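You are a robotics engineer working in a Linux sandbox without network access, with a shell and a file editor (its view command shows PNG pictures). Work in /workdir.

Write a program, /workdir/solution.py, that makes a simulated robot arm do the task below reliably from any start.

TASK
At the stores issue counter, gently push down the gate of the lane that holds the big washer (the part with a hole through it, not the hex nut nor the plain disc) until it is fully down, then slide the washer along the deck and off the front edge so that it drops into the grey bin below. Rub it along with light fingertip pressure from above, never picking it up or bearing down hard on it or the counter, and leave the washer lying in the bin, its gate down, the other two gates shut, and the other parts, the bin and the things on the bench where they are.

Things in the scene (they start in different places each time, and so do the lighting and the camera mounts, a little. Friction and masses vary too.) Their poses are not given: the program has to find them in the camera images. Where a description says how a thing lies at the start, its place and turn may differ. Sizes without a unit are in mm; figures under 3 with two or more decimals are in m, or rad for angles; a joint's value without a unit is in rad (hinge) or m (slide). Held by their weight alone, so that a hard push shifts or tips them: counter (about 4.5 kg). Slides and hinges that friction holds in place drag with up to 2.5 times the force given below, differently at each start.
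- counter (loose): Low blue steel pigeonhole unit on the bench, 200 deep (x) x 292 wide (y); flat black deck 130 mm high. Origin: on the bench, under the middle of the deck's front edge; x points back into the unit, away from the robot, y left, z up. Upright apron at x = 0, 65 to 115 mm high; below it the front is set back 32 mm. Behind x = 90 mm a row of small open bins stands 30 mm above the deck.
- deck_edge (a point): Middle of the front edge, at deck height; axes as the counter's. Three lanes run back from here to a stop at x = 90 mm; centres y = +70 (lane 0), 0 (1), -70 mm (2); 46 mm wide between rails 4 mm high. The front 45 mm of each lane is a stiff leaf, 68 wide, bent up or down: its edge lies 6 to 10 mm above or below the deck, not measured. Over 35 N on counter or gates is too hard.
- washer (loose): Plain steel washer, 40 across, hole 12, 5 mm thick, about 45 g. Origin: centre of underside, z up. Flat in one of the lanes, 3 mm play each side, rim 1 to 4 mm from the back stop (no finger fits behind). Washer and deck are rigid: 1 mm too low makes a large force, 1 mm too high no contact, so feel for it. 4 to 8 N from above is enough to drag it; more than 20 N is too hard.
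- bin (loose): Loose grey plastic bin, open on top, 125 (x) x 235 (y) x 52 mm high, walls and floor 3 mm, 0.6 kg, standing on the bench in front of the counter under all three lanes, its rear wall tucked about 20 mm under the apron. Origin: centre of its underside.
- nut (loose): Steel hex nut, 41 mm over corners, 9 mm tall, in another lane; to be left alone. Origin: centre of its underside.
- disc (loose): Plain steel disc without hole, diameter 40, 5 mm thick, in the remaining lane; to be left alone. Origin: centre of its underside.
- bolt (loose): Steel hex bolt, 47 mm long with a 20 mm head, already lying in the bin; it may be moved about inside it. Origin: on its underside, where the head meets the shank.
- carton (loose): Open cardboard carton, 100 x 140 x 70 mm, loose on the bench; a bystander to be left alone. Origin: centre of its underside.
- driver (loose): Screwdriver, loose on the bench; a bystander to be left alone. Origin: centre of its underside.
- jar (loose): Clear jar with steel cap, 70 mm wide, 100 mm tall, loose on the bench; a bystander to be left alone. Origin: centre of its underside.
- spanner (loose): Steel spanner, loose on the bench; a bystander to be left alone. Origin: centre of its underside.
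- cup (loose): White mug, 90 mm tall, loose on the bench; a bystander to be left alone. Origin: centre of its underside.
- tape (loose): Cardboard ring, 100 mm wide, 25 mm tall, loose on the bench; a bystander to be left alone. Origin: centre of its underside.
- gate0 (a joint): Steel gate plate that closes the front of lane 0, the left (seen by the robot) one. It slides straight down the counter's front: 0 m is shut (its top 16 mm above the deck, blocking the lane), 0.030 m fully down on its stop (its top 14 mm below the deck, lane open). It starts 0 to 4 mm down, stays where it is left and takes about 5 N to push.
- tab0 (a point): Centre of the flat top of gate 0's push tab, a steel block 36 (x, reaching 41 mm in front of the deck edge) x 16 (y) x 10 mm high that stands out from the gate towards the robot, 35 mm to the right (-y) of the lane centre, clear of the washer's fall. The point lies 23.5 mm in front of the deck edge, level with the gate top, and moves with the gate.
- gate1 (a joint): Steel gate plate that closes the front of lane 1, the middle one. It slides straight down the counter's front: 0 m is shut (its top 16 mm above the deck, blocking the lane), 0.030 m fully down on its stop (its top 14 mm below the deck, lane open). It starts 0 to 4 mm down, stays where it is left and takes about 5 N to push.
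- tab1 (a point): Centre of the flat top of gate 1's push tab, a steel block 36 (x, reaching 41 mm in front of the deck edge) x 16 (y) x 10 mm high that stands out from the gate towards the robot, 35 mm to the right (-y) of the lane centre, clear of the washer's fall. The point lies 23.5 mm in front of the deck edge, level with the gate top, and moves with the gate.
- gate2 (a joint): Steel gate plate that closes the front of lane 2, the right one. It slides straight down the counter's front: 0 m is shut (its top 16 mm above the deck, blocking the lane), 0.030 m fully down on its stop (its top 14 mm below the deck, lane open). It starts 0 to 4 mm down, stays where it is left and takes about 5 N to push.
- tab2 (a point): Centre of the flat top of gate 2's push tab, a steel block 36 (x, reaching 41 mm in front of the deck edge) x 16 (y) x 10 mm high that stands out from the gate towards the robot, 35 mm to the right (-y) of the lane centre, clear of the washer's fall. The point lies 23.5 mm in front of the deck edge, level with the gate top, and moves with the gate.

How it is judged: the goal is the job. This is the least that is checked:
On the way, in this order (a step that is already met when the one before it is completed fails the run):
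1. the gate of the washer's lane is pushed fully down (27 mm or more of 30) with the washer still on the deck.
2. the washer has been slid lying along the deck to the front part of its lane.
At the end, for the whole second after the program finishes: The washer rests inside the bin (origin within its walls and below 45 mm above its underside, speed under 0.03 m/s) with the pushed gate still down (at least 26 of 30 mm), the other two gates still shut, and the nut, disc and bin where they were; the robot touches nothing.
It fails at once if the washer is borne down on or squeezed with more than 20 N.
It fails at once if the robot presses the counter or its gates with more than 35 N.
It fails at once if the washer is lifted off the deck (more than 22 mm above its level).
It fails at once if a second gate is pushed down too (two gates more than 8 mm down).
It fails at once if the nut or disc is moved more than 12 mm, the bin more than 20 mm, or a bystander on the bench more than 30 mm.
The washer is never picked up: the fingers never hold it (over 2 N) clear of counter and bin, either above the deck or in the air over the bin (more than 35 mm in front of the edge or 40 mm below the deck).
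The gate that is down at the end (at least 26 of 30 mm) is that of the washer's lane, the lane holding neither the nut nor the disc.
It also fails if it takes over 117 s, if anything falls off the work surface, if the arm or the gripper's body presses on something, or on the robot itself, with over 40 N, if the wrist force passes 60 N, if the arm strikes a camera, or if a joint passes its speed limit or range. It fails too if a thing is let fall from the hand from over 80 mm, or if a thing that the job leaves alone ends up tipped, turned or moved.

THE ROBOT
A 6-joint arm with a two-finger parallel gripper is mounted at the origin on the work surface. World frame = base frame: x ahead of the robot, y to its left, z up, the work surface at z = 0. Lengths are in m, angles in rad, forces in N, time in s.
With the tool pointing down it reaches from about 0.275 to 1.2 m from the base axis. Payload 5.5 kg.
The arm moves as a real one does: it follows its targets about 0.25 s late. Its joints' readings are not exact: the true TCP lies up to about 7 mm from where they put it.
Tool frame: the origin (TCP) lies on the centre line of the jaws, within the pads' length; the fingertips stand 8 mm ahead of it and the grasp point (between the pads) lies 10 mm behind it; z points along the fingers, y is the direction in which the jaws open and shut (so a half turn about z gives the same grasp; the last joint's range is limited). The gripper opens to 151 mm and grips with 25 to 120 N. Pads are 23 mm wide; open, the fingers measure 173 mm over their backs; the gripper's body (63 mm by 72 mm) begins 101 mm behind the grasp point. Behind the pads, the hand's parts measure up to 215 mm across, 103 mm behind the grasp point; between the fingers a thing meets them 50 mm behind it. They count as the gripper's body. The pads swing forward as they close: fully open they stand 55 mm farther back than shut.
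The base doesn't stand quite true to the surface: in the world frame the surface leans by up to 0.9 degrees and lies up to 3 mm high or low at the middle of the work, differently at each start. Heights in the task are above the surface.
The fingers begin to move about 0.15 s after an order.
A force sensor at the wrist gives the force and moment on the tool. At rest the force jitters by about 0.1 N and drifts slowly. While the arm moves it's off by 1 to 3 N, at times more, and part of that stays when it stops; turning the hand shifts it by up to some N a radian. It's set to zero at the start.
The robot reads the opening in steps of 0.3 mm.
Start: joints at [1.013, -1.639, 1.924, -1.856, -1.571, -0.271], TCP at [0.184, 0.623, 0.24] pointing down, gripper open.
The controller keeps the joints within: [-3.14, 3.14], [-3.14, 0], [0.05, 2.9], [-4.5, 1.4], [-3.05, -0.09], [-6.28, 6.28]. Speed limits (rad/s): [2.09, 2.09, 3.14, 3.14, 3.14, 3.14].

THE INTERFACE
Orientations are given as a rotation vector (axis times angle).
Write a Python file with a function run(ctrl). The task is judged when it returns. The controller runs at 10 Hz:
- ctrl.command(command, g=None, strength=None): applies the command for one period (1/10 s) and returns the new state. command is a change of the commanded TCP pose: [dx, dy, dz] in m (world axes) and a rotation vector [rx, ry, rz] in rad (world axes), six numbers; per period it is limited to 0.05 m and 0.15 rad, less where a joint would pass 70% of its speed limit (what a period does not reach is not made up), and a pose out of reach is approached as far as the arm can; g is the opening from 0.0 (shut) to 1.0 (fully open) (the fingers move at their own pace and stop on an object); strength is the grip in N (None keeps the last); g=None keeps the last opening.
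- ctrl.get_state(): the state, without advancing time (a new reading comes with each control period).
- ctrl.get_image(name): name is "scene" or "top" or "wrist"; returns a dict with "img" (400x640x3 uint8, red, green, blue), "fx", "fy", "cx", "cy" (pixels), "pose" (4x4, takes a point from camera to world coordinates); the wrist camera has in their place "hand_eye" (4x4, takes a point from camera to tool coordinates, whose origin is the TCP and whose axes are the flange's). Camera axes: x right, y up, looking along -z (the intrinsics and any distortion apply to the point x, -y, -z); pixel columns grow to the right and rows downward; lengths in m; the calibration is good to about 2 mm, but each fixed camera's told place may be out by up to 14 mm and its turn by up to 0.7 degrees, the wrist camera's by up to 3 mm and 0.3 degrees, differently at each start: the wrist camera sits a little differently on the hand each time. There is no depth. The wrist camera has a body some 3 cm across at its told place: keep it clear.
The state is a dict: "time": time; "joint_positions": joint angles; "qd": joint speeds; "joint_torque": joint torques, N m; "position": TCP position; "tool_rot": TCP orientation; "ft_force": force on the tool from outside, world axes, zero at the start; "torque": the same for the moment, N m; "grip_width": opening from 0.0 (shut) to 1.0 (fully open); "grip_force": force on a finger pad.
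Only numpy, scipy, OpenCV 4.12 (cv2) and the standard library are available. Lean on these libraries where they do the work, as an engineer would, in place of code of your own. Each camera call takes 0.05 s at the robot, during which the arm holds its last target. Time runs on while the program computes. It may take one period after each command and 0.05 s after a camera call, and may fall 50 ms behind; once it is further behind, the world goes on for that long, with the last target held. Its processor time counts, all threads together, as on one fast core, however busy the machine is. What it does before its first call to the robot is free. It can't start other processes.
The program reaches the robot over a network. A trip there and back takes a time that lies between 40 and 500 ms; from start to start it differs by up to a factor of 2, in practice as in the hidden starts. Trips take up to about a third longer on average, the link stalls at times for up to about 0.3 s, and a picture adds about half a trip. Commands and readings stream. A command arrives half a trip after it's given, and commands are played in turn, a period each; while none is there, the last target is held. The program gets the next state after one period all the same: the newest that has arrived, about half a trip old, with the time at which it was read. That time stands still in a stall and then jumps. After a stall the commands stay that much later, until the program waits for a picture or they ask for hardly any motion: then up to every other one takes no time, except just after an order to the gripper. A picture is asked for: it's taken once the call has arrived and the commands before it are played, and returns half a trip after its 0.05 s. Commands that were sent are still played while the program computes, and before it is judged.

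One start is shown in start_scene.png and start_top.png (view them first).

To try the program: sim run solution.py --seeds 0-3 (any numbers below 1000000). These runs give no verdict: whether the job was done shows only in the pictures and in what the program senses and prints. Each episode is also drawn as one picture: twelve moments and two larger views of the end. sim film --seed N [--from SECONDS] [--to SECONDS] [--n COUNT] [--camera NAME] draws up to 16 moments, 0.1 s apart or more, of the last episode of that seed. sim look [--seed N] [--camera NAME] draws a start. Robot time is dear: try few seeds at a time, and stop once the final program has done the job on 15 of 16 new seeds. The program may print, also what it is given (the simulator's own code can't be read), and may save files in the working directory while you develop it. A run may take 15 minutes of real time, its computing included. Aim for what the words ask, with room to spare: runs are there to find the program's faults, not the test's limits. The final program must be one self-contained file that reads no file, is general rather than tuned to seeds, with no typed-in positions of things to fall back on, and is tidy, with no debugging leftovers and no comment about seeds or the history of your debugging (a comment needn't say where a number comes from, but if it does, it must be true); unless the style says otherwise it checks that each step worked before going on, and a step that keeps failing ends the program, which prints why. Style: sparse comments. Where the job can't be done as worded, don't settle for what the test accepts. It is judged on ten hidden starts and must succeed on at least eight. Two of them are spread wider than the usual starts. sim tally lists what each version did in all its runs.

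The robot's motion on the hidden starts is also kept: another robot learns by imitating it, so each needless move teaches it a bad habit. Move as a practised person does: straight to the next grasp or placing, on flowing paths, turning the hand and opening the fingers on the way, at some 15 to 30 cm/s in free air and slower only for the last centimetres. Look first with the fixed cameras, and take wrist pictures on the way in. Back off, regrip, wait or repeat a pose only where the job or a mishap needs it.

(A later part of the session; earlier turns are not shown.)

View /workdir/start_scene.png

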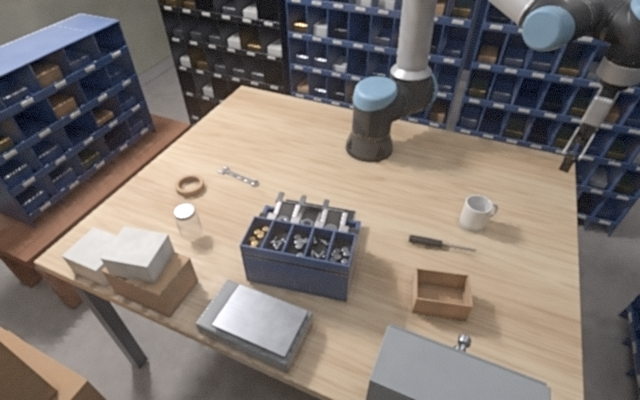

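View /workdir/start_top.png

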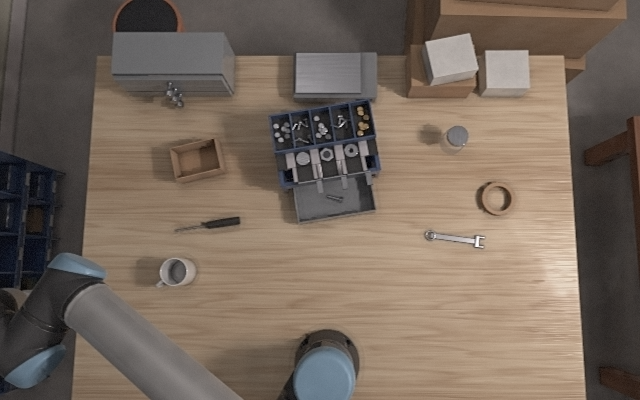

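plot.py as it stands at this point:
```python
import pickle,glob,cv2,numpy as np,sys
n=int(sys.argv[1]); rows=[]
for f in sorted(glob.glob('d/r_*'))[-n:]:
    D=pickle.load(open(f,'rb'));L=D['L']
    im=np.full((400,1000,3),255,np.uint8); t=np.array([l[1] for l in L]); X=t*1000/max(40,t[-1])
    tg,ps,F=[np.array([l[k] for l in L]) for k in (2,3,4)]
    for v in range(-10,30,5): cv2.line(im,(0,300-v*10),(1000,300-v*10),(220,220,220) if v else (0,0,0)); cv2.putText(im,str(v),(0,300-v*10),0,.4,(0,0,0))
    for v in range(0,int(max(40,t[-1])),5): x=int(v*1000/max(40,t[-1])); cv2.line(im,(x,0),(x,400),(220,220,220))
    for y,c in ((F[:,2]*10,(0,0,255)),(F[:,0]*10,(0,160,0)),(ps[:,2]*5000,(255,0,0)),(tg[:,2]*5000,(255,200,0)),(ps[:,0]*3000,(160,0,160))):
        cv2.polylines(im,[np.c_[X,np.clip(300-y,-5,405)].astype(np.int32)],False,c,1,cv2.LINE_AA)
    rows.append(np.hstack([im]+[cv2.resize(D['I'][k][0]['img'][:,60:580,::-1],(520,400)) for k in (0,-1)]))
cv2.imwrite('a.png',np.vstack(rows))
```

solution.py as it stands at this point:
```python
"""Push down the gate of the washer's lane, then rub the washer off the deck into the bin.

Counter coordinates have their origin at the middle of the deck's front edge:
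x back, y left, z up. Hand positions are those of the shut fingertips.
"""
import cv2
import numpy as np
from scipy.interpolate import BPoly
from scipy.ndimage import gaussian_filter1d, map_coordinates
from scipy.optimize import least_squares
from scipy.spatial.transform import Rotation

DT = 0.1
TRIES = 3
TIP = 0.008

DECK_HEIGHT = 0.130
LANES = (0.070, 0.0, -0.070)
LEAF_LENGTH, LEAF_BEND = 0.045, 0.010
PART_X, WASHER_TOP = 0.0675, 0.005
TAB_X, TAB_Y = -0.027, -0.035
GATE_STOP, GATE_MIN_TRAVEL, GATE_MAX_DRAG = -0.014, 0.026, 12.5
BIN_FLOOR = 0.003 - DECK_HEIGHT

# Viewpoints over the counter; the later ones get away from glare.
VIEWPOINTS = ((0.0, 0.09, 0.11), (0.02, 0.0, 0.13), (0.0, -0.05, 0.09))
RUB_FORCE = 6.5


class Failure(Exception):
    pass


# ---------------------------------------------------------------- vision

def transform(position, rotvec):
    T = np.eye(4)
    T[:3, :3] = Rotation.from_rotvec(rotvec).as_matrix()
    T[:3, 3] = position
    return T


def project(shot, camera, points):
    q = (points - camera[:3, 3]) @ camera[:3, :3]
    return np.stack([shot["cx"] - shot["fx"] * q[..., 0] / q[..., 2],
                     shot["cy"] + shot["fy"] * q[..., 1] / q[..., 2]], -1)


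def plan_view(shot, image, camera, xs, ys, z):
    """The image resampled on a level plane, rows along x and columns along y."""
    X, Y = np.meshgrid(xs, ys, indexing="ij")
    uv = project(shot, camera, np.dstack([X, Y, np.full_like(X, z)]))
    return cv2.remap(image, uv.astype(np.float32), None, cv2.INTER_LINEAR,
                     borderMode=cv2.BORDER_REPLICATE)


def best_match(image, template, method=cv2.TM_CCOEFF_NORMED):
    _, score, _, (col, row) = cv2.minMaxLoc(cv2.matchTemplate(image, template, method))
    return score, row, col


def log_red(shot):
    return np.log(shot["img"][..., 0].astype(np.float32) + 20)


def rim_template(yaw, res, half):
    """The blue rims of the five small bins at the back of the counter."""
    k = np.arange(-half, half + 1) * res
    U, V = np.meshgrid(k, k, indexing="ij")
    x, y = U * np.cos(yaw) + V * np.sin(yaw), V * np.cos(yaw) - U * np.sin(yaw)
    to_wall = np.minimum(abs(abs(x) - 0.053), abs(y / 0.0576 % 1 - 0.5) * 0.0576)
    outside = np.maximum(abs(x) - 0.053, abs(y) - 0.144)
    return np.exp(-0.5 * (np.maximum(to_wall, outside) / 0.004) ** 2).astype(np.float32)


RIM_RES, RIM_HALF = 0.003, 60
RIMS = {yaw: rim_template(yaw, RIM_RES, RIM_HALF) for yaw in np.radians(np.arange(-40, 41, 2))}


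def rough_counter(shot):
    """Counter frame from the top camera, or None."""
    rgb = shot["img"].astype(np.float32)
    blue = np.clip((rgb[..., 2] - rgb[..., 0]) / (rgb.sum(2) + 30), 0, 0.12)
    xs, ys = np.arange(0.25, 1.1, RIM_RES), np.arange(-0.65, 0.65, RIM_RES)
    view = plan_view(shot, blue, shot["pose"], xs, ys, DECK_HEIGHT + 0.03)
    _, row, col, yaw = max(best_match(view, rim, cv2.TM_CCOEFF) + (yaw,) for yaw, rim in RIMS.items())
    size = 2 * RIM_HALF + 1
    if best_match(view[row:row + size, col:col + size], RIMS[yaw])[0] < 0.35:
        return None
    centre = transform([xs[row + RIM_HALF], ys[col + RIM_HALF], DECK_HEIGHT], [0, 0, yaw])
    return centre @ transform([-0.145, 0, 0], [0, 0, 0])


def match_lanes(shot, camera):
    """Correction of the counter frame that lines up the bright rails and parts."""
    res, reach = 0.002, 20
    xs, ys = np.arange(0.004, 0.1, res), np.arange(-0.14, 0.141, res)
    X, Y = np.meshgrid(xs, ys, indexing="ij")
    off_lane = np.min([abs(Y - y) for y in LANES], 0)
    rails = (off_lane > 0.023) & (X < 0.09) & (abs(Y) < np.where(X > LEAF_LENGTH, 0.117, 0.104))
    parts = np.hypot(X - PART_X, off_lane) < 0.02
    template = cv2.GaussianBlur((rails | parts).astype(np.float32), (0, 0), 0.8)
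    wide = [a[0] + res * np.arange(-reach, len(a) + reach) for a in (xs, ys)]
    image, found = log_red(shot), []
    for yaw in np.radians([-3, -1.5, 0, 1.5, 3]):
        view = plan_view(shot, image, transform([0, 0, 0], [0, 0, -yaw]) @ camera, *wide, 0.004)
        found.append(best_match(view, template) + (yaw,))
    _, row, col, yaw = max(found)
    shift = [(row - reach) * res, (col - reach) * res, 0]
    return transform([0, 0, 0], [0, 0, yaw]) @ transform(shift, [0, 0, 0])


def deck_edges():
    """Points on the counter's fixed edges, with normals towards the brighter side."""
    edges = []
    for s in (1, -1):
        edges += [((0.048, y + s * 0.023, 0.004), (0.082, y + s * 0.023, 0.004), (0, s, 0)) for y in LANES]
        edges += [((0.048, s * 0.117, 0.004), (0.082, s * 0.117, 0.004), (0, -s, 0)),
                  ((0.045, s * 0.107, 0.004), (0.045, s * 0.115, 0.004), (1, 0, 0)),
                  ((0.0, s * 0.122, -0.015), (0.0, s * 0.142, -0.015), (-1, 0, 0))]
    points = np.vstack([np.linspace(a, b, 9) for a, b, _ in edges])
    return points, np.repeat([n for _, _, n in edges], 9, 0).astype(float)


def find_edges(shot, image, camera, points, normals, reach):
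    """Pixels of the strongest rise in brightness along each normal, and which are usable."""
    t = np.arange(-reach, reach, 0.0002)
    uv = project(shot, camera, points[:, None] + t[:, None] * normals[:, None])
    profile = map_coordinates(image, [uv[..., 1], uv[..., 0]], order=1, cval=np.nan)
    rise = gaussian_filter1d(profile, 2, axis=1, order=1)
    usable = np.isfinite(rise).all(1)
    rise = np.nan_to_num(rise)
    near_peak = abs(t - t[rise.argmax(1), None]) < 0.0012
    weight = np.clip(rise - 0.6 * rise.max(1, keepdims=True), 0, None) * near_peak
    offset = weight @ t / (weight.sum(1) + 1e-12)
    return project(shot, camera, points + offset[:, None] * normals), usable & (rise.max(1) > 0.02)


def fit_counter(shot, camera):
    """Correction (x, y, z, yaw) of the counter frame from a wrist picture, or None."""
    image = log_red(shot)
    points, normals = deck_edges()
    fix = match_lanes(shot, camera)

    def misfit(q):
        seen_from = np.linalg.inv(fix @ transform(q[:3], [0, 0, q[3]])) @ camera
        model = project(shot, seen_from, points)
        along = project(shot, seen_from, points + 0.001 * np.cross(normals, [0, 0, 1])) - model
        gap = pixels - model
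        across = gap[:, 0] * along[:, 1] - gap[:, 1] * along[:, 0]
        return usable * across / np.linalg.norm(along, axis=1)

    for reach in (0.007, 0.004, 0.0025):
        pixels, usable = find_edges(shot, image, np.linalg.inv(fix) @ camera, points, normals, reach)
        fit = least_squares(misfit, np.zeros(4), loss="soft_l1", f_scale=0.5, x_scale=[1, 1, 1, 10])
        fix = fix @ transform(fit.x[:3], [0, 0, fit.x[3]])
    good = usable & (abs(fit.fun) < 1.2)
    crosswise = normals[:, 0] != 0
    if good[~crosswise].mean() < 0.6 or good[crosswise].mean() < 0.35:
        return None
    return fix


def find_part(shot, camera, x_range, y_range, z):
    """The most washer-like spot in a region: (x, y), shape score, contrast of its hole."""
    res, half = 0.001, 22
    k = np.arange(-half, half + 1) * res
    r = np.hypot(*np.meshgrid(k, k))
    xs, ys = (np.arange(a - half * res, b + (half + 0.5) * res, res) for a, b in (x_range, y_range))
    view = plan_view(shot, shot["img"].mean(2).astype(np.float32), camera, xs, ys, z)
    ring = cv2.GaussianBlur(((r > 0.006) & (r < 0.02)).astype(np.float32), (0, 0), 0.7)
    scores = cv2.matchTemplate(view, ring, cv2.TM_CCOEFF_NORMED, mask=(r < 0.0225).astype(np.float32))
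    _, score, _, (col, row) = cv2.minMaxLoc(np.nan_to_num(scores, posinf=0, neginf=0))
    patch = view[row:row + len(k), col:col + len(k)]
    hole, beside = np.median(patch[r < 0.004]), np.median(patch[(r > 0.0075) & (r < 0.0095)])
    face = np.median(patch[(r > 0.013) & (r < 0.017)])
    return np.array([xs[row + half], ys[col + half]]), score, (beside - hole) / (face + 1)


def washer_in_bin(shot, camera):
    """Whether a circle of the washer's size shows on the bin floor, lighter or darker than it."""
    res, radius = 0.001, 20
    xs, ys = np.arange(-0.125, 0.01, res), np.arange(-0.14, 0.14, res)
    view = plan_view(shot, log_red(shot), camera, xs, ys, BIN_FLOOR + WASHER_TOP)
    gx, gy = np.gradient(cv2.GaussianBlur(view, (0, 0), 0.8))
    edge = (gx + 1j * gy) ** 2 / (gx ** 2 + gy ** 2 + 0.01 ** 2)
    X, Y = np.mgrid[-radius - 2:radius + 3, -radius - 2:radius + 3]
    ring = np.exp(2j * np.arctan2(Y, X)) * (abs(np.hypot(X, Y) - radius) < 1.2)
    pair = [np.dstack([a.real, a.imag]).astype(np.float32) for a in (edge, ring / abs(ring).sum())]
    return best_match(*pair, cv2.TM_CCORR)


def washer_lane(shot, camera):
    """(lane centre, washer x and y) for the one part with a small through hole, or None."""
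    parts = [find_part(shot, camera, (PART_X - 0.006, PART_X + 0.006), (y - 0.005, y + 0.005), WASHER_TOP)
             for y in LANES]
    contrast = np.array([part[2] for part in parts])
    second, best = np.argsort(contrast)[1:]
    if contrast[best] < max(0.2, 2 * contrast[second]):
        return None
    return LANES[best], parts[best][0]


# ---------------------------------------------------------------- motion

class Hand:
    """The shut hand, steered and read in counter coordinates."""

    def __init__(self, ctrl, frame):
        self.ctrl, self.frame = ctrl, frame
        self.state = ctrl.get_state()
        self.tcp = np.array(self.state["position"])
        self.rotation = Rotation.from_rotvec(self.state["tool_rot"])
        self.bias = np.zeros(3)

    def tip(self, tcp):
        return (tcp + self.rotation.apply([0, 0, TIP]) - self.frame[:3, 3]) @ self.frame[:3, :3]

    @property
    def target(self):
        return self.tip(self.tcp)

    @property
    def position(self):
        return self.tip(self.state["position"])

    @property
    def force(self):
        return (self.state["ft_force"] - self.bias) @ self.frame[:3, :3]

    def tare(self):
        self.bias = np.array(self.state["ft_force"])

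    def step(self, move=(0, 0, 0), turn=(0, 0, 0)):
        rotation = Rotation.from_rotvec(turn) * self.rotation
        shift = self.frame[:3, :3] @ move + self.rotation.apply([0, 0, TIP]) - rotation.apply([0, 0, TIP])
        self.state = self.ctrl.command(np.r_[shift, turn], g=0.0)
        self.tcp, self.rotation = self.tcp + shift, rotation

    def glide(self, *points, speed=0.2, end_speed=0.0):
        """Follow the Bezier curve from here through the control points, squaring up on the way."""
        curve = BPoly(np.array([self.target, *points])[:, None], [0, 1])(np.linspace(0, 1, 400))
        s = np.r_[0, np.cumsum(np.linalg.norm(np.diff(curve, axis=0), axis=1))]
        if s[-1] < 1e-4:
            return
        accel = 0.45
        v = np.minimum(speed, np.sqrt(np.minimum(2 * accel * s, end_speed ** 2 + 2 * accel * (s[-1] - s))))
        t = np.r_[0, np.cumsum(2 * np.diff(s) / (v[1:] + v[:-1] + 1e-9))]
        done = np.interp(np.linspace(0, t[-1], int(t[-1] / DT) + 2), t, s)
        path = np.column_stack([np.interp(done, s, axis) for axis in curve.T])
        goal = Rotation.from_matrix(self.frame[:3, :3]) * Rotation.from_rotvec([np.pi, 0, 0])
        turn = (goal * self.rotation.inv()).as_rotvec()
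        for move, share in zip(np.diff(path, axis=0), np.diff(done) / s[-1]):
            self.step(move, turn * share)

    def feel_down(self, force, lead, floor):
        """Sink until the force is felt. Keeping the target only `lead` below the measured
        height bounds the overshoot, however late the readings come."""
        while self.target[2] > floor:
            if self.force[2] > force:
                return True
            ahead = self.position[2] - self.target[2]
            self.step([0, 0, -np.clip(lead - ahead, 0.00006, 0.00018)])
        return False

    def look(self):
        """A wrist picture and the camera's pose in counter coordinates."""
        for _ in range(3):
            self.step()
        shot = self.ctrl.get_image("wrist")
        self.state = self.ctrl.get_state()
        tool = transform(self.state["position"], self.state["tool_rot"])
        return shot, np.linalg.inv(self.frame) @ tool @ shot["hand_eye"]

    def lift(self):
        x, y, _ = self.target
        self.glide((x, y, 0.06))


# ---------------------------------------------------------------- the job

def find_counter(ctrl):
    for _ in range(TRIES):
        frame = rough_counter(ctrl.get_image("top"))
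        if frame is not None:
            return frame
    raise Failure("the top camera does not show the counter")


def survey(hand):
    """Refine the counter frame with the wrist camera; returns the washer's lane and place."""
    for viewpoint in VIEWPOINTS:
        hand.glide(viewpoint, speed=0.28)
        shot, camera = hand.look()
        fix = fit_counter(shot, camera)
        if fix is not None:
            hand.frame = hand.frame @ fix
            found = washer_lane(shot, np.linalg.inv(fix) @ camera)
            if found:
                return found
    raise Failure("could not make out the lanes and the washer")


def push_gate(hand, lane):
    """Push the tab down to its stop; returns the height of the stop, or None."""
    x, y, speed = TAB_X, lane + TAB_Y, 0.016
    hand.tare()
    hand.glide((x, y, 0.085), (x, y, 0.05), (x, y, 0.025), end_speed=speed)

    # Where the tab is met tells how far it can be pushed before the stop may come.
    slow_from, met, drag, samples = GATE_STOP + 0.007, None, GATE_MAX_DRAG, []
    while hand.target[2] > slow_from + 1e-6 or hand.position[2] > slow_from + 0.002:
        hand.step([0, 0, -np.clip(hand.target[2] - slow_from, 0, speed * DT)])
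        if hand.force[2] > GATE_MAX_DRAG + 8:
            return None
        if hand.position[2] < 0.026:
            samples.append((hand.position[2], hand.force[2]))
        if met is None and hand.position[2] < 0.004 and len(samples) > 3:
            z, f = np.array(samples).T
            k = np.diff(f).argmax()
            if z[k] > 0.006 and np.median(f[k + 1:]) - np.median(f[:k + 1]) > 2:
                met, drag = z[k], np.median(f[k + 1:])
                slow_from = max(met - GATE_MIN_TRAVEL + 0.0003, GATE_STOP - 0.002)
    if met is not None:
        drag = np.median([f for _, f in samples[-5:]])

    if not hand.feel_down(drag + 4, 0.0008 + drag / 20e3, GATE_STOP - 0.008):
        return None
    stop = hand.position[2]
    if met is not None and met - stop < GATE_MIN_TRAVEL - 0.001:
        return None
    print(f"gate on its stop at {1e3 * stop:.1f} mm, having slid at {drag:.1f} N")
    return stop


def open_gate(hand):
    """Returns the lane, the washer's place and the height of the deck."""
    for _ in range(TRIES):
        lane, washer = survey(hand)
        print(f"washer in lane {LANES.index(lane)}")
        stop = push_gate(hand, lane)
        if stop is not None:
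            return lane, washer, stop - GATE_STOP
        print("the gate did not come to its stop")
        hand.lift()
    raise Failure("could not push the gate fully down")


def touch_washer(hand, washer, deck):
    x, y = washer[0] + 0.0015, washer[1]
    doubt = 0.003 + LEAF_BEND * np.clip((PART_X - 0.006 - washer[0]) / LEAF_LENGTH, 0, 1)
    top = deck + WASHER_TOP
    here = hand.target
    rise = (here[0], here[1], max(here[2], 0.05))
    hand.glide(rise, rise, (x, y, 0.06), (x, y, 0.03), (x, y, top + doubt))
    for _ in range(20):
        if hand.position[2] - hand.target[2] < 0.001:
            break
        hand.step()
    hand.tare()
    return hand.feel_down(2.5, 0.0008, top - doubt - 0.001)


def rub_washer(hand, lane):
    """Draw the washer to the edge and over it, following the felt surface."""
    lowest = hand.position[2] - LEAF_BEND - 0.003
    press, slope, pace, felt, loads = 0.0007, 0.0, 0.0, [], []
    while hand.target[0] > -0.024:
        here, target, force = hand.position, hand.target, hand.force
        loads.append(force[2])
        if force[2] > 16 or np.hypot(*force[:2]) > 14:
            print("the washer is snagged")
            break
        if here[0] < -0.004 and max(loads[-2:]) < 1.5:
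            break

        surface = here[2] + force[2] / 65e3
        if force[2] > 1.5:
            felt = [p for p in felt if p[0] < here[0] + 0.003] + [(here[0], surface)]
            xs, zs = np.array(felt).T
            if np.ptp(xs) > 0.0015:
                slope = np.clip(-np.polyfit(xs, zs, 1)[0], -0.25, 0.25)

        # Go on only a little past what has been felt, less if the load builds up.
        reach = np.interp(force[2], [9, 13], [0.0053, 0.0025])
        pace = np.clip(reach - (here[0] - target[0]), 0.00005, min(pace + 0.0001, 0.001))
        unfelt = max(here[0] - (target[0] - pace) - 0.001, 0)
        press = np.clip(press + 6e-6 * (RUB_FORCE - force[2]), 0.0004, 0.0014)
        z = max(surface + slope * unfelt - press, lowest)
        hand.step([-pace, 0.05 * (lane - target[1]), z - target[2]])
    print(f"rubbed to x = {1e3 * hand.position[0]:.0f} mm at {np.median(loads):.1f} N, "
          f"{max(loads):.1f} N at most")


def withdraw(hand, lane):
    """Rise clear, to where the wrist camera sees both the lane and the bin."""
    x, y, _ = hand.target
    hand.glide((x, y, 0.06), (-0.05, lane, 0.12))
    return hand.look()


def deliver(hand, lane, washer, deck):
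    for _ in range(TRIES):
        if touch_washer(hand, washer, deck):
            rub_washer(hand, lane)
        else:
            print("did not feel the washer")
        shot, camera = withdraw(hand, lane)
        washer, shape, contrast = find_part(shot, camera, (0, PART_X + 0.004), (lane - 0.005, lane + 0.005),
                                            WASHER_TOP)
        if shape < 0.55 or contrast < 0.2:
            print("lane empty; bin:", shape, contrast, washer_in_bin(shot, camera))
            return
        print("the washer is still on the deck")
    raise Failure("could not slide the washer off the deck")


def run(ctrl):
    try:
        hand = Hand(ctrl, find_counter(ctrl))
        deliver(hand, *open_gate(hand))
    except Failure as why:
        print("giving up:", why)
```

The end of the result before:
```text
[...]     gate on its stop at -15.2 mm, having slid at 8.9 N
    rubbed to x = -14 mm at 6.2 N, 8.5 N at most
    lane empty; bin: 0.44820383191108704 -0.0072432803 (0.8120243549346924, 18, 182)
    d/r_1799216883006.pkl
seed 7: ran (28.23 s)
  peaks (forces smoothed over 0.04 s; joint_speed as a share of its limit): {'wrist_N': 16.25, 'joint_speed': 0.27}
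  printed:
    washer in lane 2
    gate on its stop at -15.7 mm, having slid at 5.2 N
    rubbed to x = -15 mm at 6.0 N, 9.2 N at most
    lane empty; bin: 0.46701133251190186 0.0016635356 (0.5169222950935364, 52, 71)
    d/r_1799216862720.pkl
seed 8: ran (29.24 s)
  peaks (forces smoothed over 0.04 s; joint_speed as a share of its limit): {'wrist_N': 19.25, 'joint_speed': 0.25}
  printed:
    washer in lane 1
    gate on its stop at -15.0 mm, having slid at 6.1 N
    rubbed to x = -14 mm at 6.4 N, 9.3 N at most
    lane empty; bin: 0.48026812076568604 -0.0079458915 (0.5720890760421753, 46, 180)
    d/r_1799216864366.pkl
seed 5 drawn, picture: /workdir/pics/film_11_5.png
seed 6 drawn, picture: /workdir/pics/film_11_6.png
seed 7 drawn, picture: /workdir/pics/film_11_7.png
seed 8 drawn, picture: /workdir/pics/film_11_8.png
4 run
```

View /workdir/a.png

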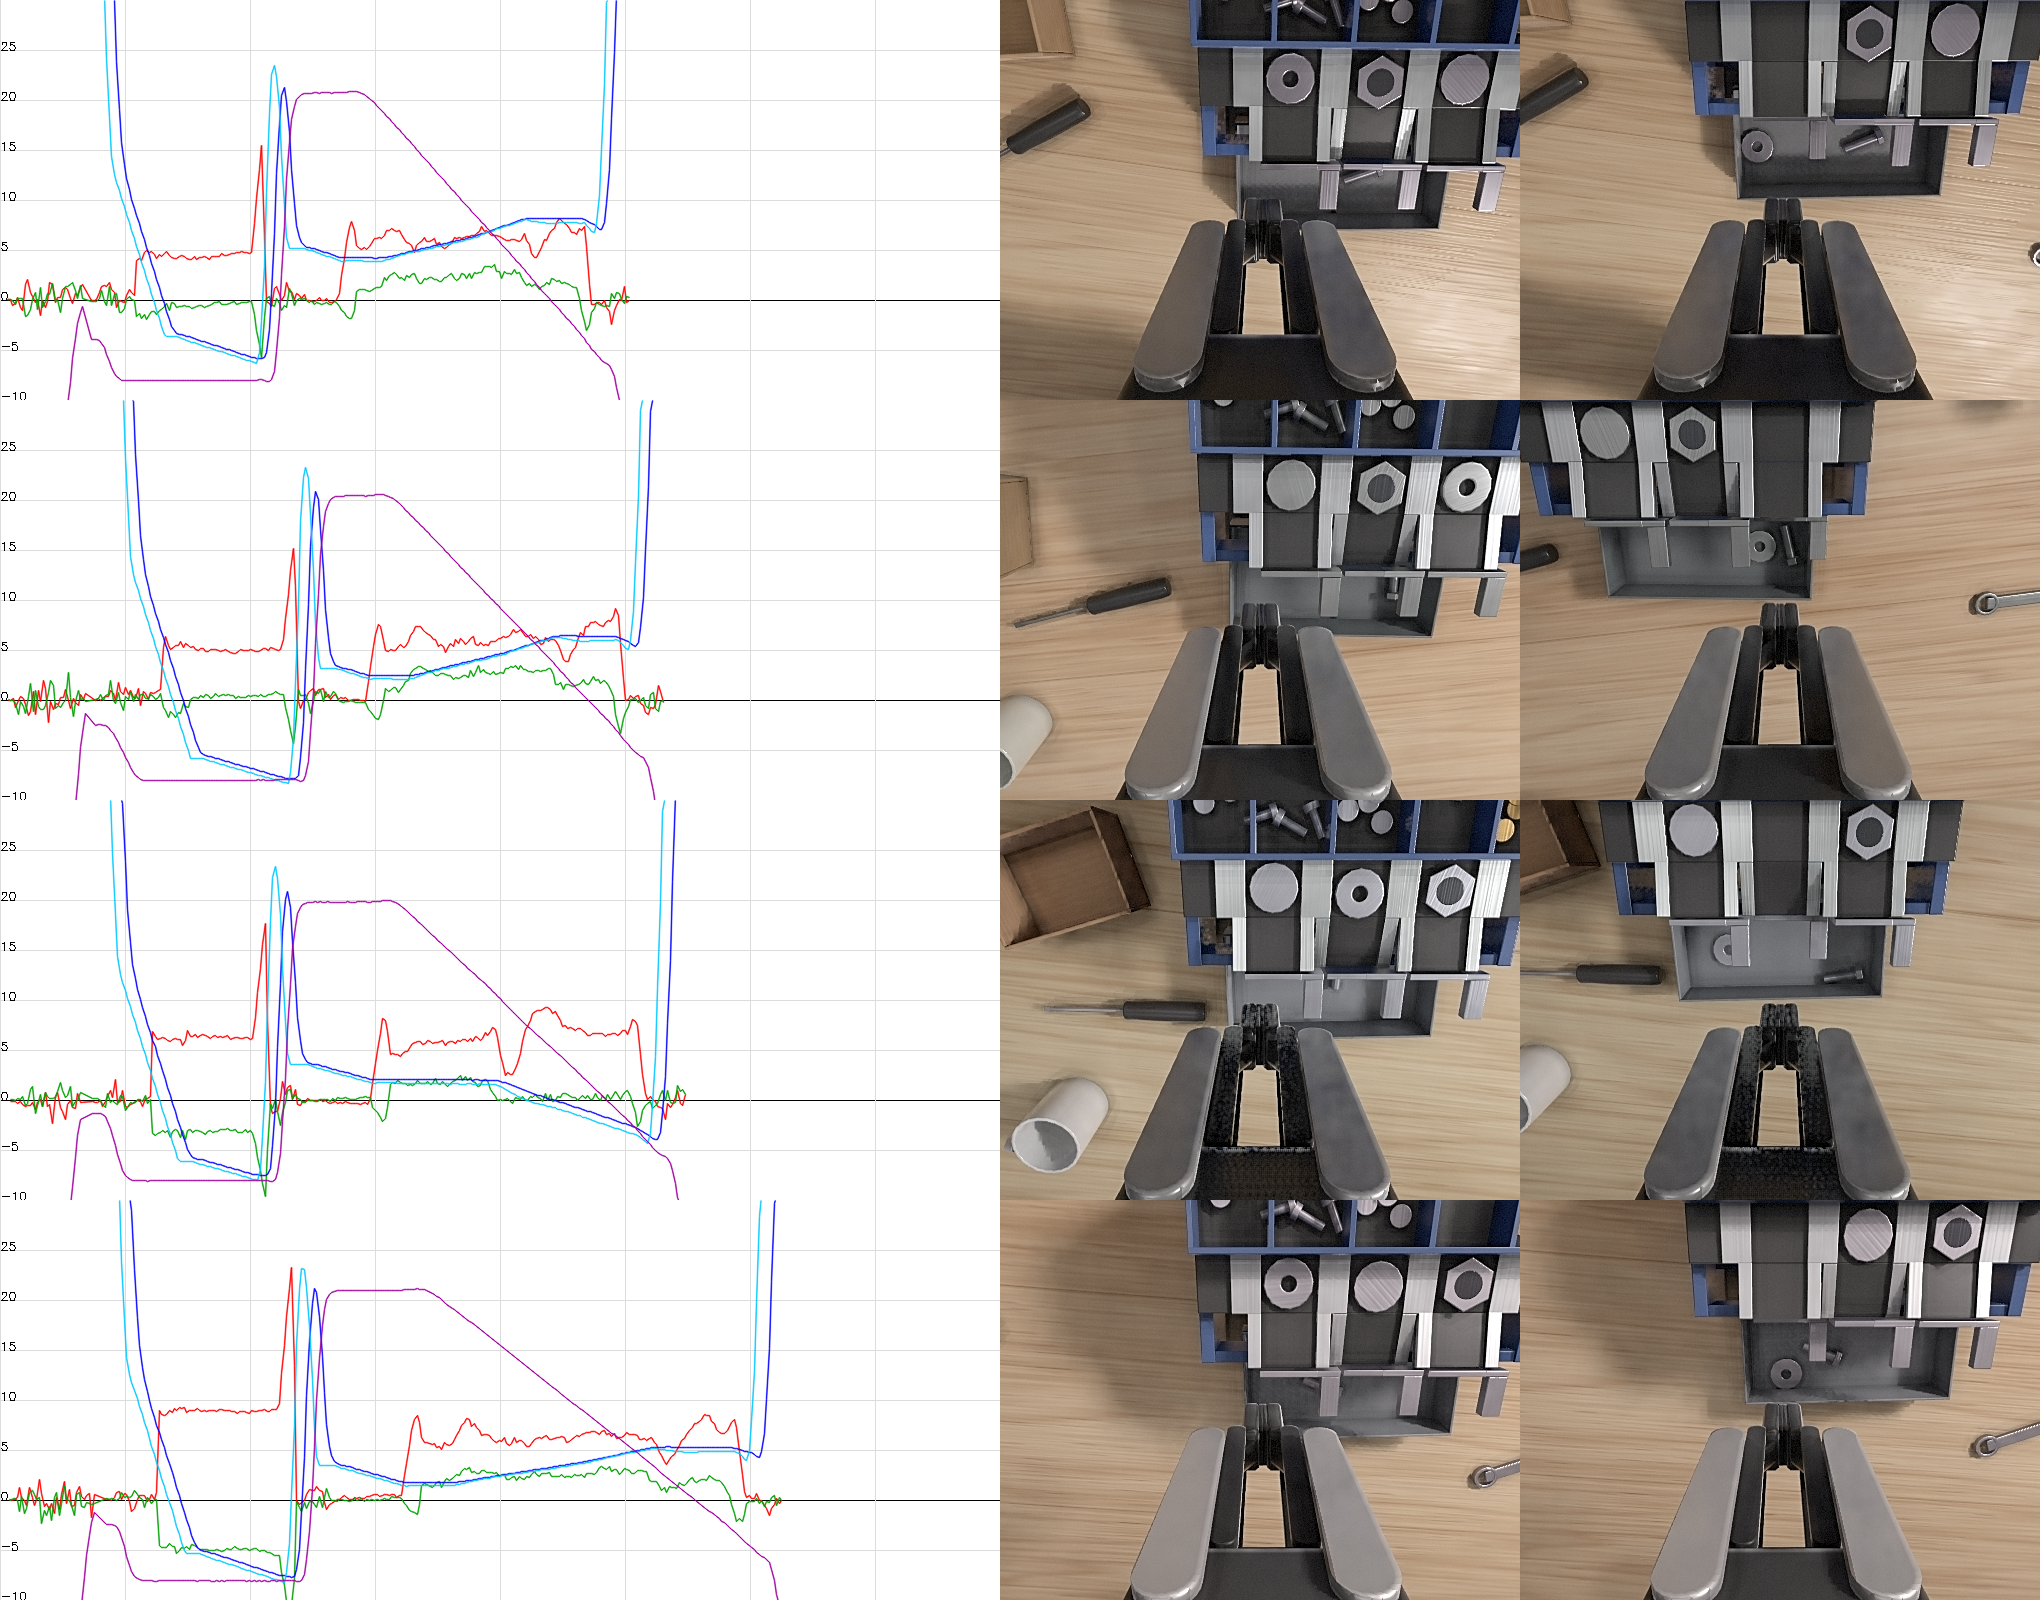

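```bash
cd /workdir; cat > t5.py <<'E'
import pickle,glob,numpy as np,solution as S
for f in sorted(glob.glob('d/r_*')):
    D=pickle.load(open(f,'rb'));sh,cam=D['I'][0];fx=S.fit_counter(sh,cam);cam=np.linalg.inv(fx)@cam
    l,w=S.washer_lane(sh,cam)
    print(fx[:3,3].round(3),'null %.2f'%S.washer_in_bin(sh,cam)[0],'end %.2f'%S.washer_in_bin(*D['I'][-1])[0],w.round(4),np.round(S.find_part(sh,cam,(0,.0715),(l-.005,l+.005),.005)[1:],2),
      np.round([S.find_part(sh,cam,(.0615,.0735),(y-.005,y+.005),.005)[2] for y in S.LANES],2))
E
python3 t5.py
python3 - <<'E'
s=open('solution.py').read()
def R(a,b):
    global s
    assert a in s,a
    s=s.replace(a,b)
R("0.00006, 0.00018)","0.00007, 0.00018)")
R("feel_down(drag + 4, 0.0008 + drag / 20e3","feel_down(drag + 3, 0.0006 + drag / 25e3")
R("return best_match(*pair, cv2.TM_CCORR)","return best_match(*pair, cv2.TM_CCORR)[0] > 0.4")
R('''            print("lane empty; bin:", shape, contrast, washer_in_bin(shot, camera))
''','''            if not washer_in_bin(shot, camera):
                raise Failure("the washer has left its lane but cannot be seen in the bin")
            print("the washer lies in the bin")
''')
R('"giving up:"','"stopping:"')
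R('''    while hand.target[2] > slow_from + 1e-6 or hand.position[2] > slow_from + 0.002:
        hand.step(''','''    for _ in range(60):
        if hand.target[2] < slow_from + 1e-6 and hand.position[2] < slow_from + 0.002:
            break
        hand.step(''')
open('solution.py','w').write(s)
E
cat solution.py wrap.py > dbg.py; cat >> dbg.py <<'E'
_rub=rub_washer; _n=[0]
class _Stop(Exception): pass
def rub_washer(hand,lane):
    _n[0]+=1
    if _n[0]>1: return _rub(hand,lane)
    def st(*a):
        if hand.target[0]<.028: raise _Stop
        Hand.step(hand,*a)
    hand.step=st
    try: _rub(hand,lane)
    except _Stop: print('forced abort')
    del hand.step
E
sim run dbg.py --seeds 9-9; python3 plot.py 1
```

View /workdir/a.png

```text
[-0.008 -0.014  0.002] null 0.41 end 0.41 [0.0645 0.    ] [0.9  0.87] [-0.03  0.88 -0.01]
[0.022 0.005 0.004] null 0.35 end 0.56 [0.0675 0.07  ] [0.91 0.7 ] [ 0.69 -0.   -0.04]
[0.006 0.008 0.004] null 0.40 end 0.41 [ 0.0675 -0.07  ] [0.91 0.88] [-0.01 -0.04  0.87]
[ 0.012 -0.002  0.002] null 0.41 end 0.76 [0.0675 0.071 ] [0.88 0.73] [ 0.7  -0.02 -0.  ]
[ 0.008 -0.003  0.007] null 0.47 end 0.52 [ 0.0665 -0.07  ] [0.9  0.87] [-0.02 -0.02  0.87]
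[0.005 0.011 0.005] null 0.42 end 0.57 [0.0645 0.    ] [0.93 0.84] [-0.01  0.84 -0.04]
[ 0.009 -0.002  0.008] null 0.45 end 0.81 [0.0685 0.071 ] [0.84 0.79] [ 0.77 -0.01 -0.03]
seed 9: ran (38.86 s)
  peaks (forces smoothed over 0.04 s; joint_speed as a share of its limit): {'wrist_N': 17.07, 'joint_speed': 0.29}
  printed:
    washer in lane 0
    gate on its stop at -15.0 mm, having slid at 6.7 N
    forced abort
    the washer is still on the deck
    rubbed to x = -16 mm at 5.8 N, 9.7 N at most
    the washer lies in the bin
    d/r_1799217062152.pkl
seed 9 drawn, picture: /workdir/pics/film_12_9.png
1 run
```

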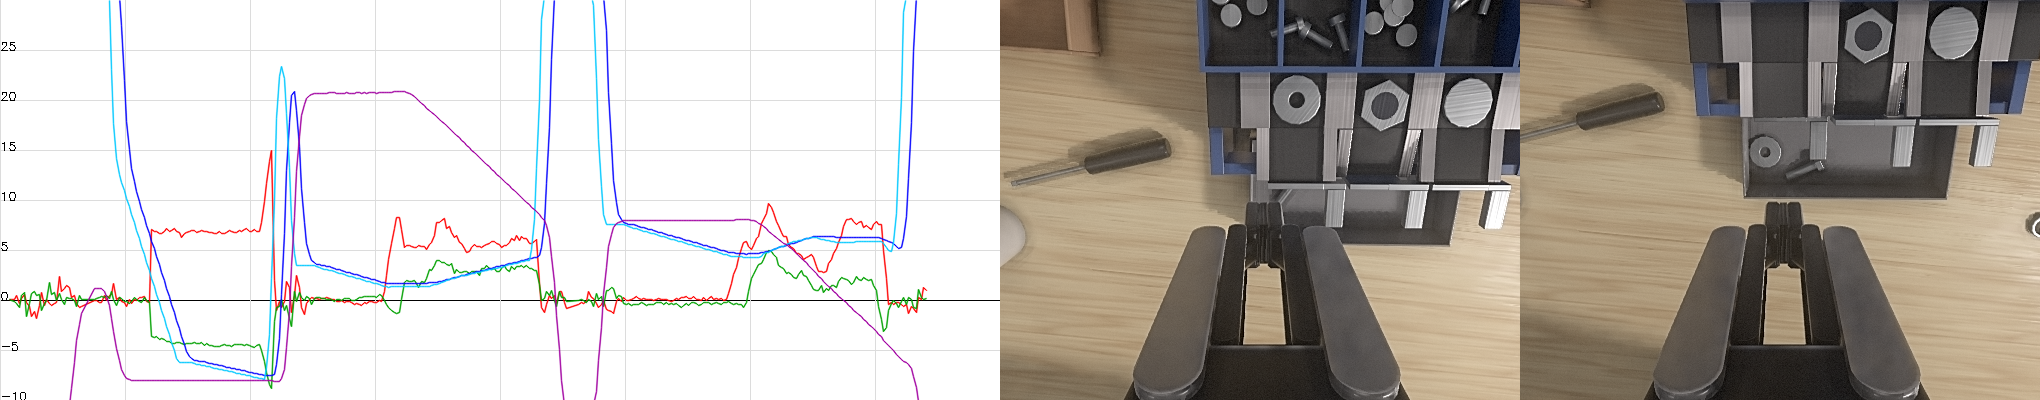

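```bash
cd /workdir; python3 - <<'E'
s=open('solution.py').read()
a=s.index("def washer_in_bin");b=s.index("def washer_lane")
s=s[:a]+'''def washer_in_bin(shot, camera):
    """Whether the washer's rim and hole show on the bin floor, be it lighter or darker than that."""
    xs, ys = np.arange(-0.125, 0.01, 0.001), np.arange(-0.14, 0.14, 0.001)
    view = plan_view(shot, log_red(shot), camera, xs, ys, BIN_FLOOR + WASHER_TOP)
    gx, gy = np.gradient(cv2.GaussianBlur(view, (0, 0), 0.8))
    strength = (gx ** 2 + gy ** 2) / (gx ** 2 + gy ** 2 + 0.01 ** 2)
    X, Y = np.mgrid[-22:23, -22:23]
    circles = (abs(np.hypot(X, Y) - 20) < 1.2) | (abs(np.hypot(X, Y) - 6) < 1.2)

    def directions(angle, weight):
        waves = [weight * wave(n * angle) for n in (2, 4, 6) for wave in (np.cos, np.sin)]
        return np.array(waves, np.float32)

    seen = directions(np.arctan2(gy, gx), strength)
    wanted = directions(np.arctan2(Y, X), circles / (3 * circles.sum()))
    return sum(cv2.matchTemplate(a, b, cv2.TM_CCORR) for a, b in zip(seen, wanted)).max()


'''+s[b:]
open('solution.py','w').write(s)
E
sed -i 's/washer_in_bin(sh,cam)\[0\]/washer_in_bin(sh,cam)/; s/\[-1\])\[0\]/[-1])/' t5.py; python3 t5.py | cut -c1-50
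```

```text
[-0.008 -0.014  0.002] null 0.17 end 0.25 [0.0645 
[0.022 0.005 0.004] null 0.16 end 0.33 [0.0675 0.0
[0.006 0.008 0.004] null 0.19 end 0.26 [ 0.0675 -0
[ 0.012 -0.002  0.002] null 0.17 end 0.56 [0.0675 
[ 0.008 -0.003  0.007] null 0.24 end 0.39 [ 0.0665
[0.005 0.011 0.005] null 0.18 end 0.41 [0.0645 0. 
[ 0.009 -0.002  0.008] null 0.20 end 0.63 [0.0685 
[-0.004 -0.009  0.004] null 0.17 end 0.62 [0.0675
```

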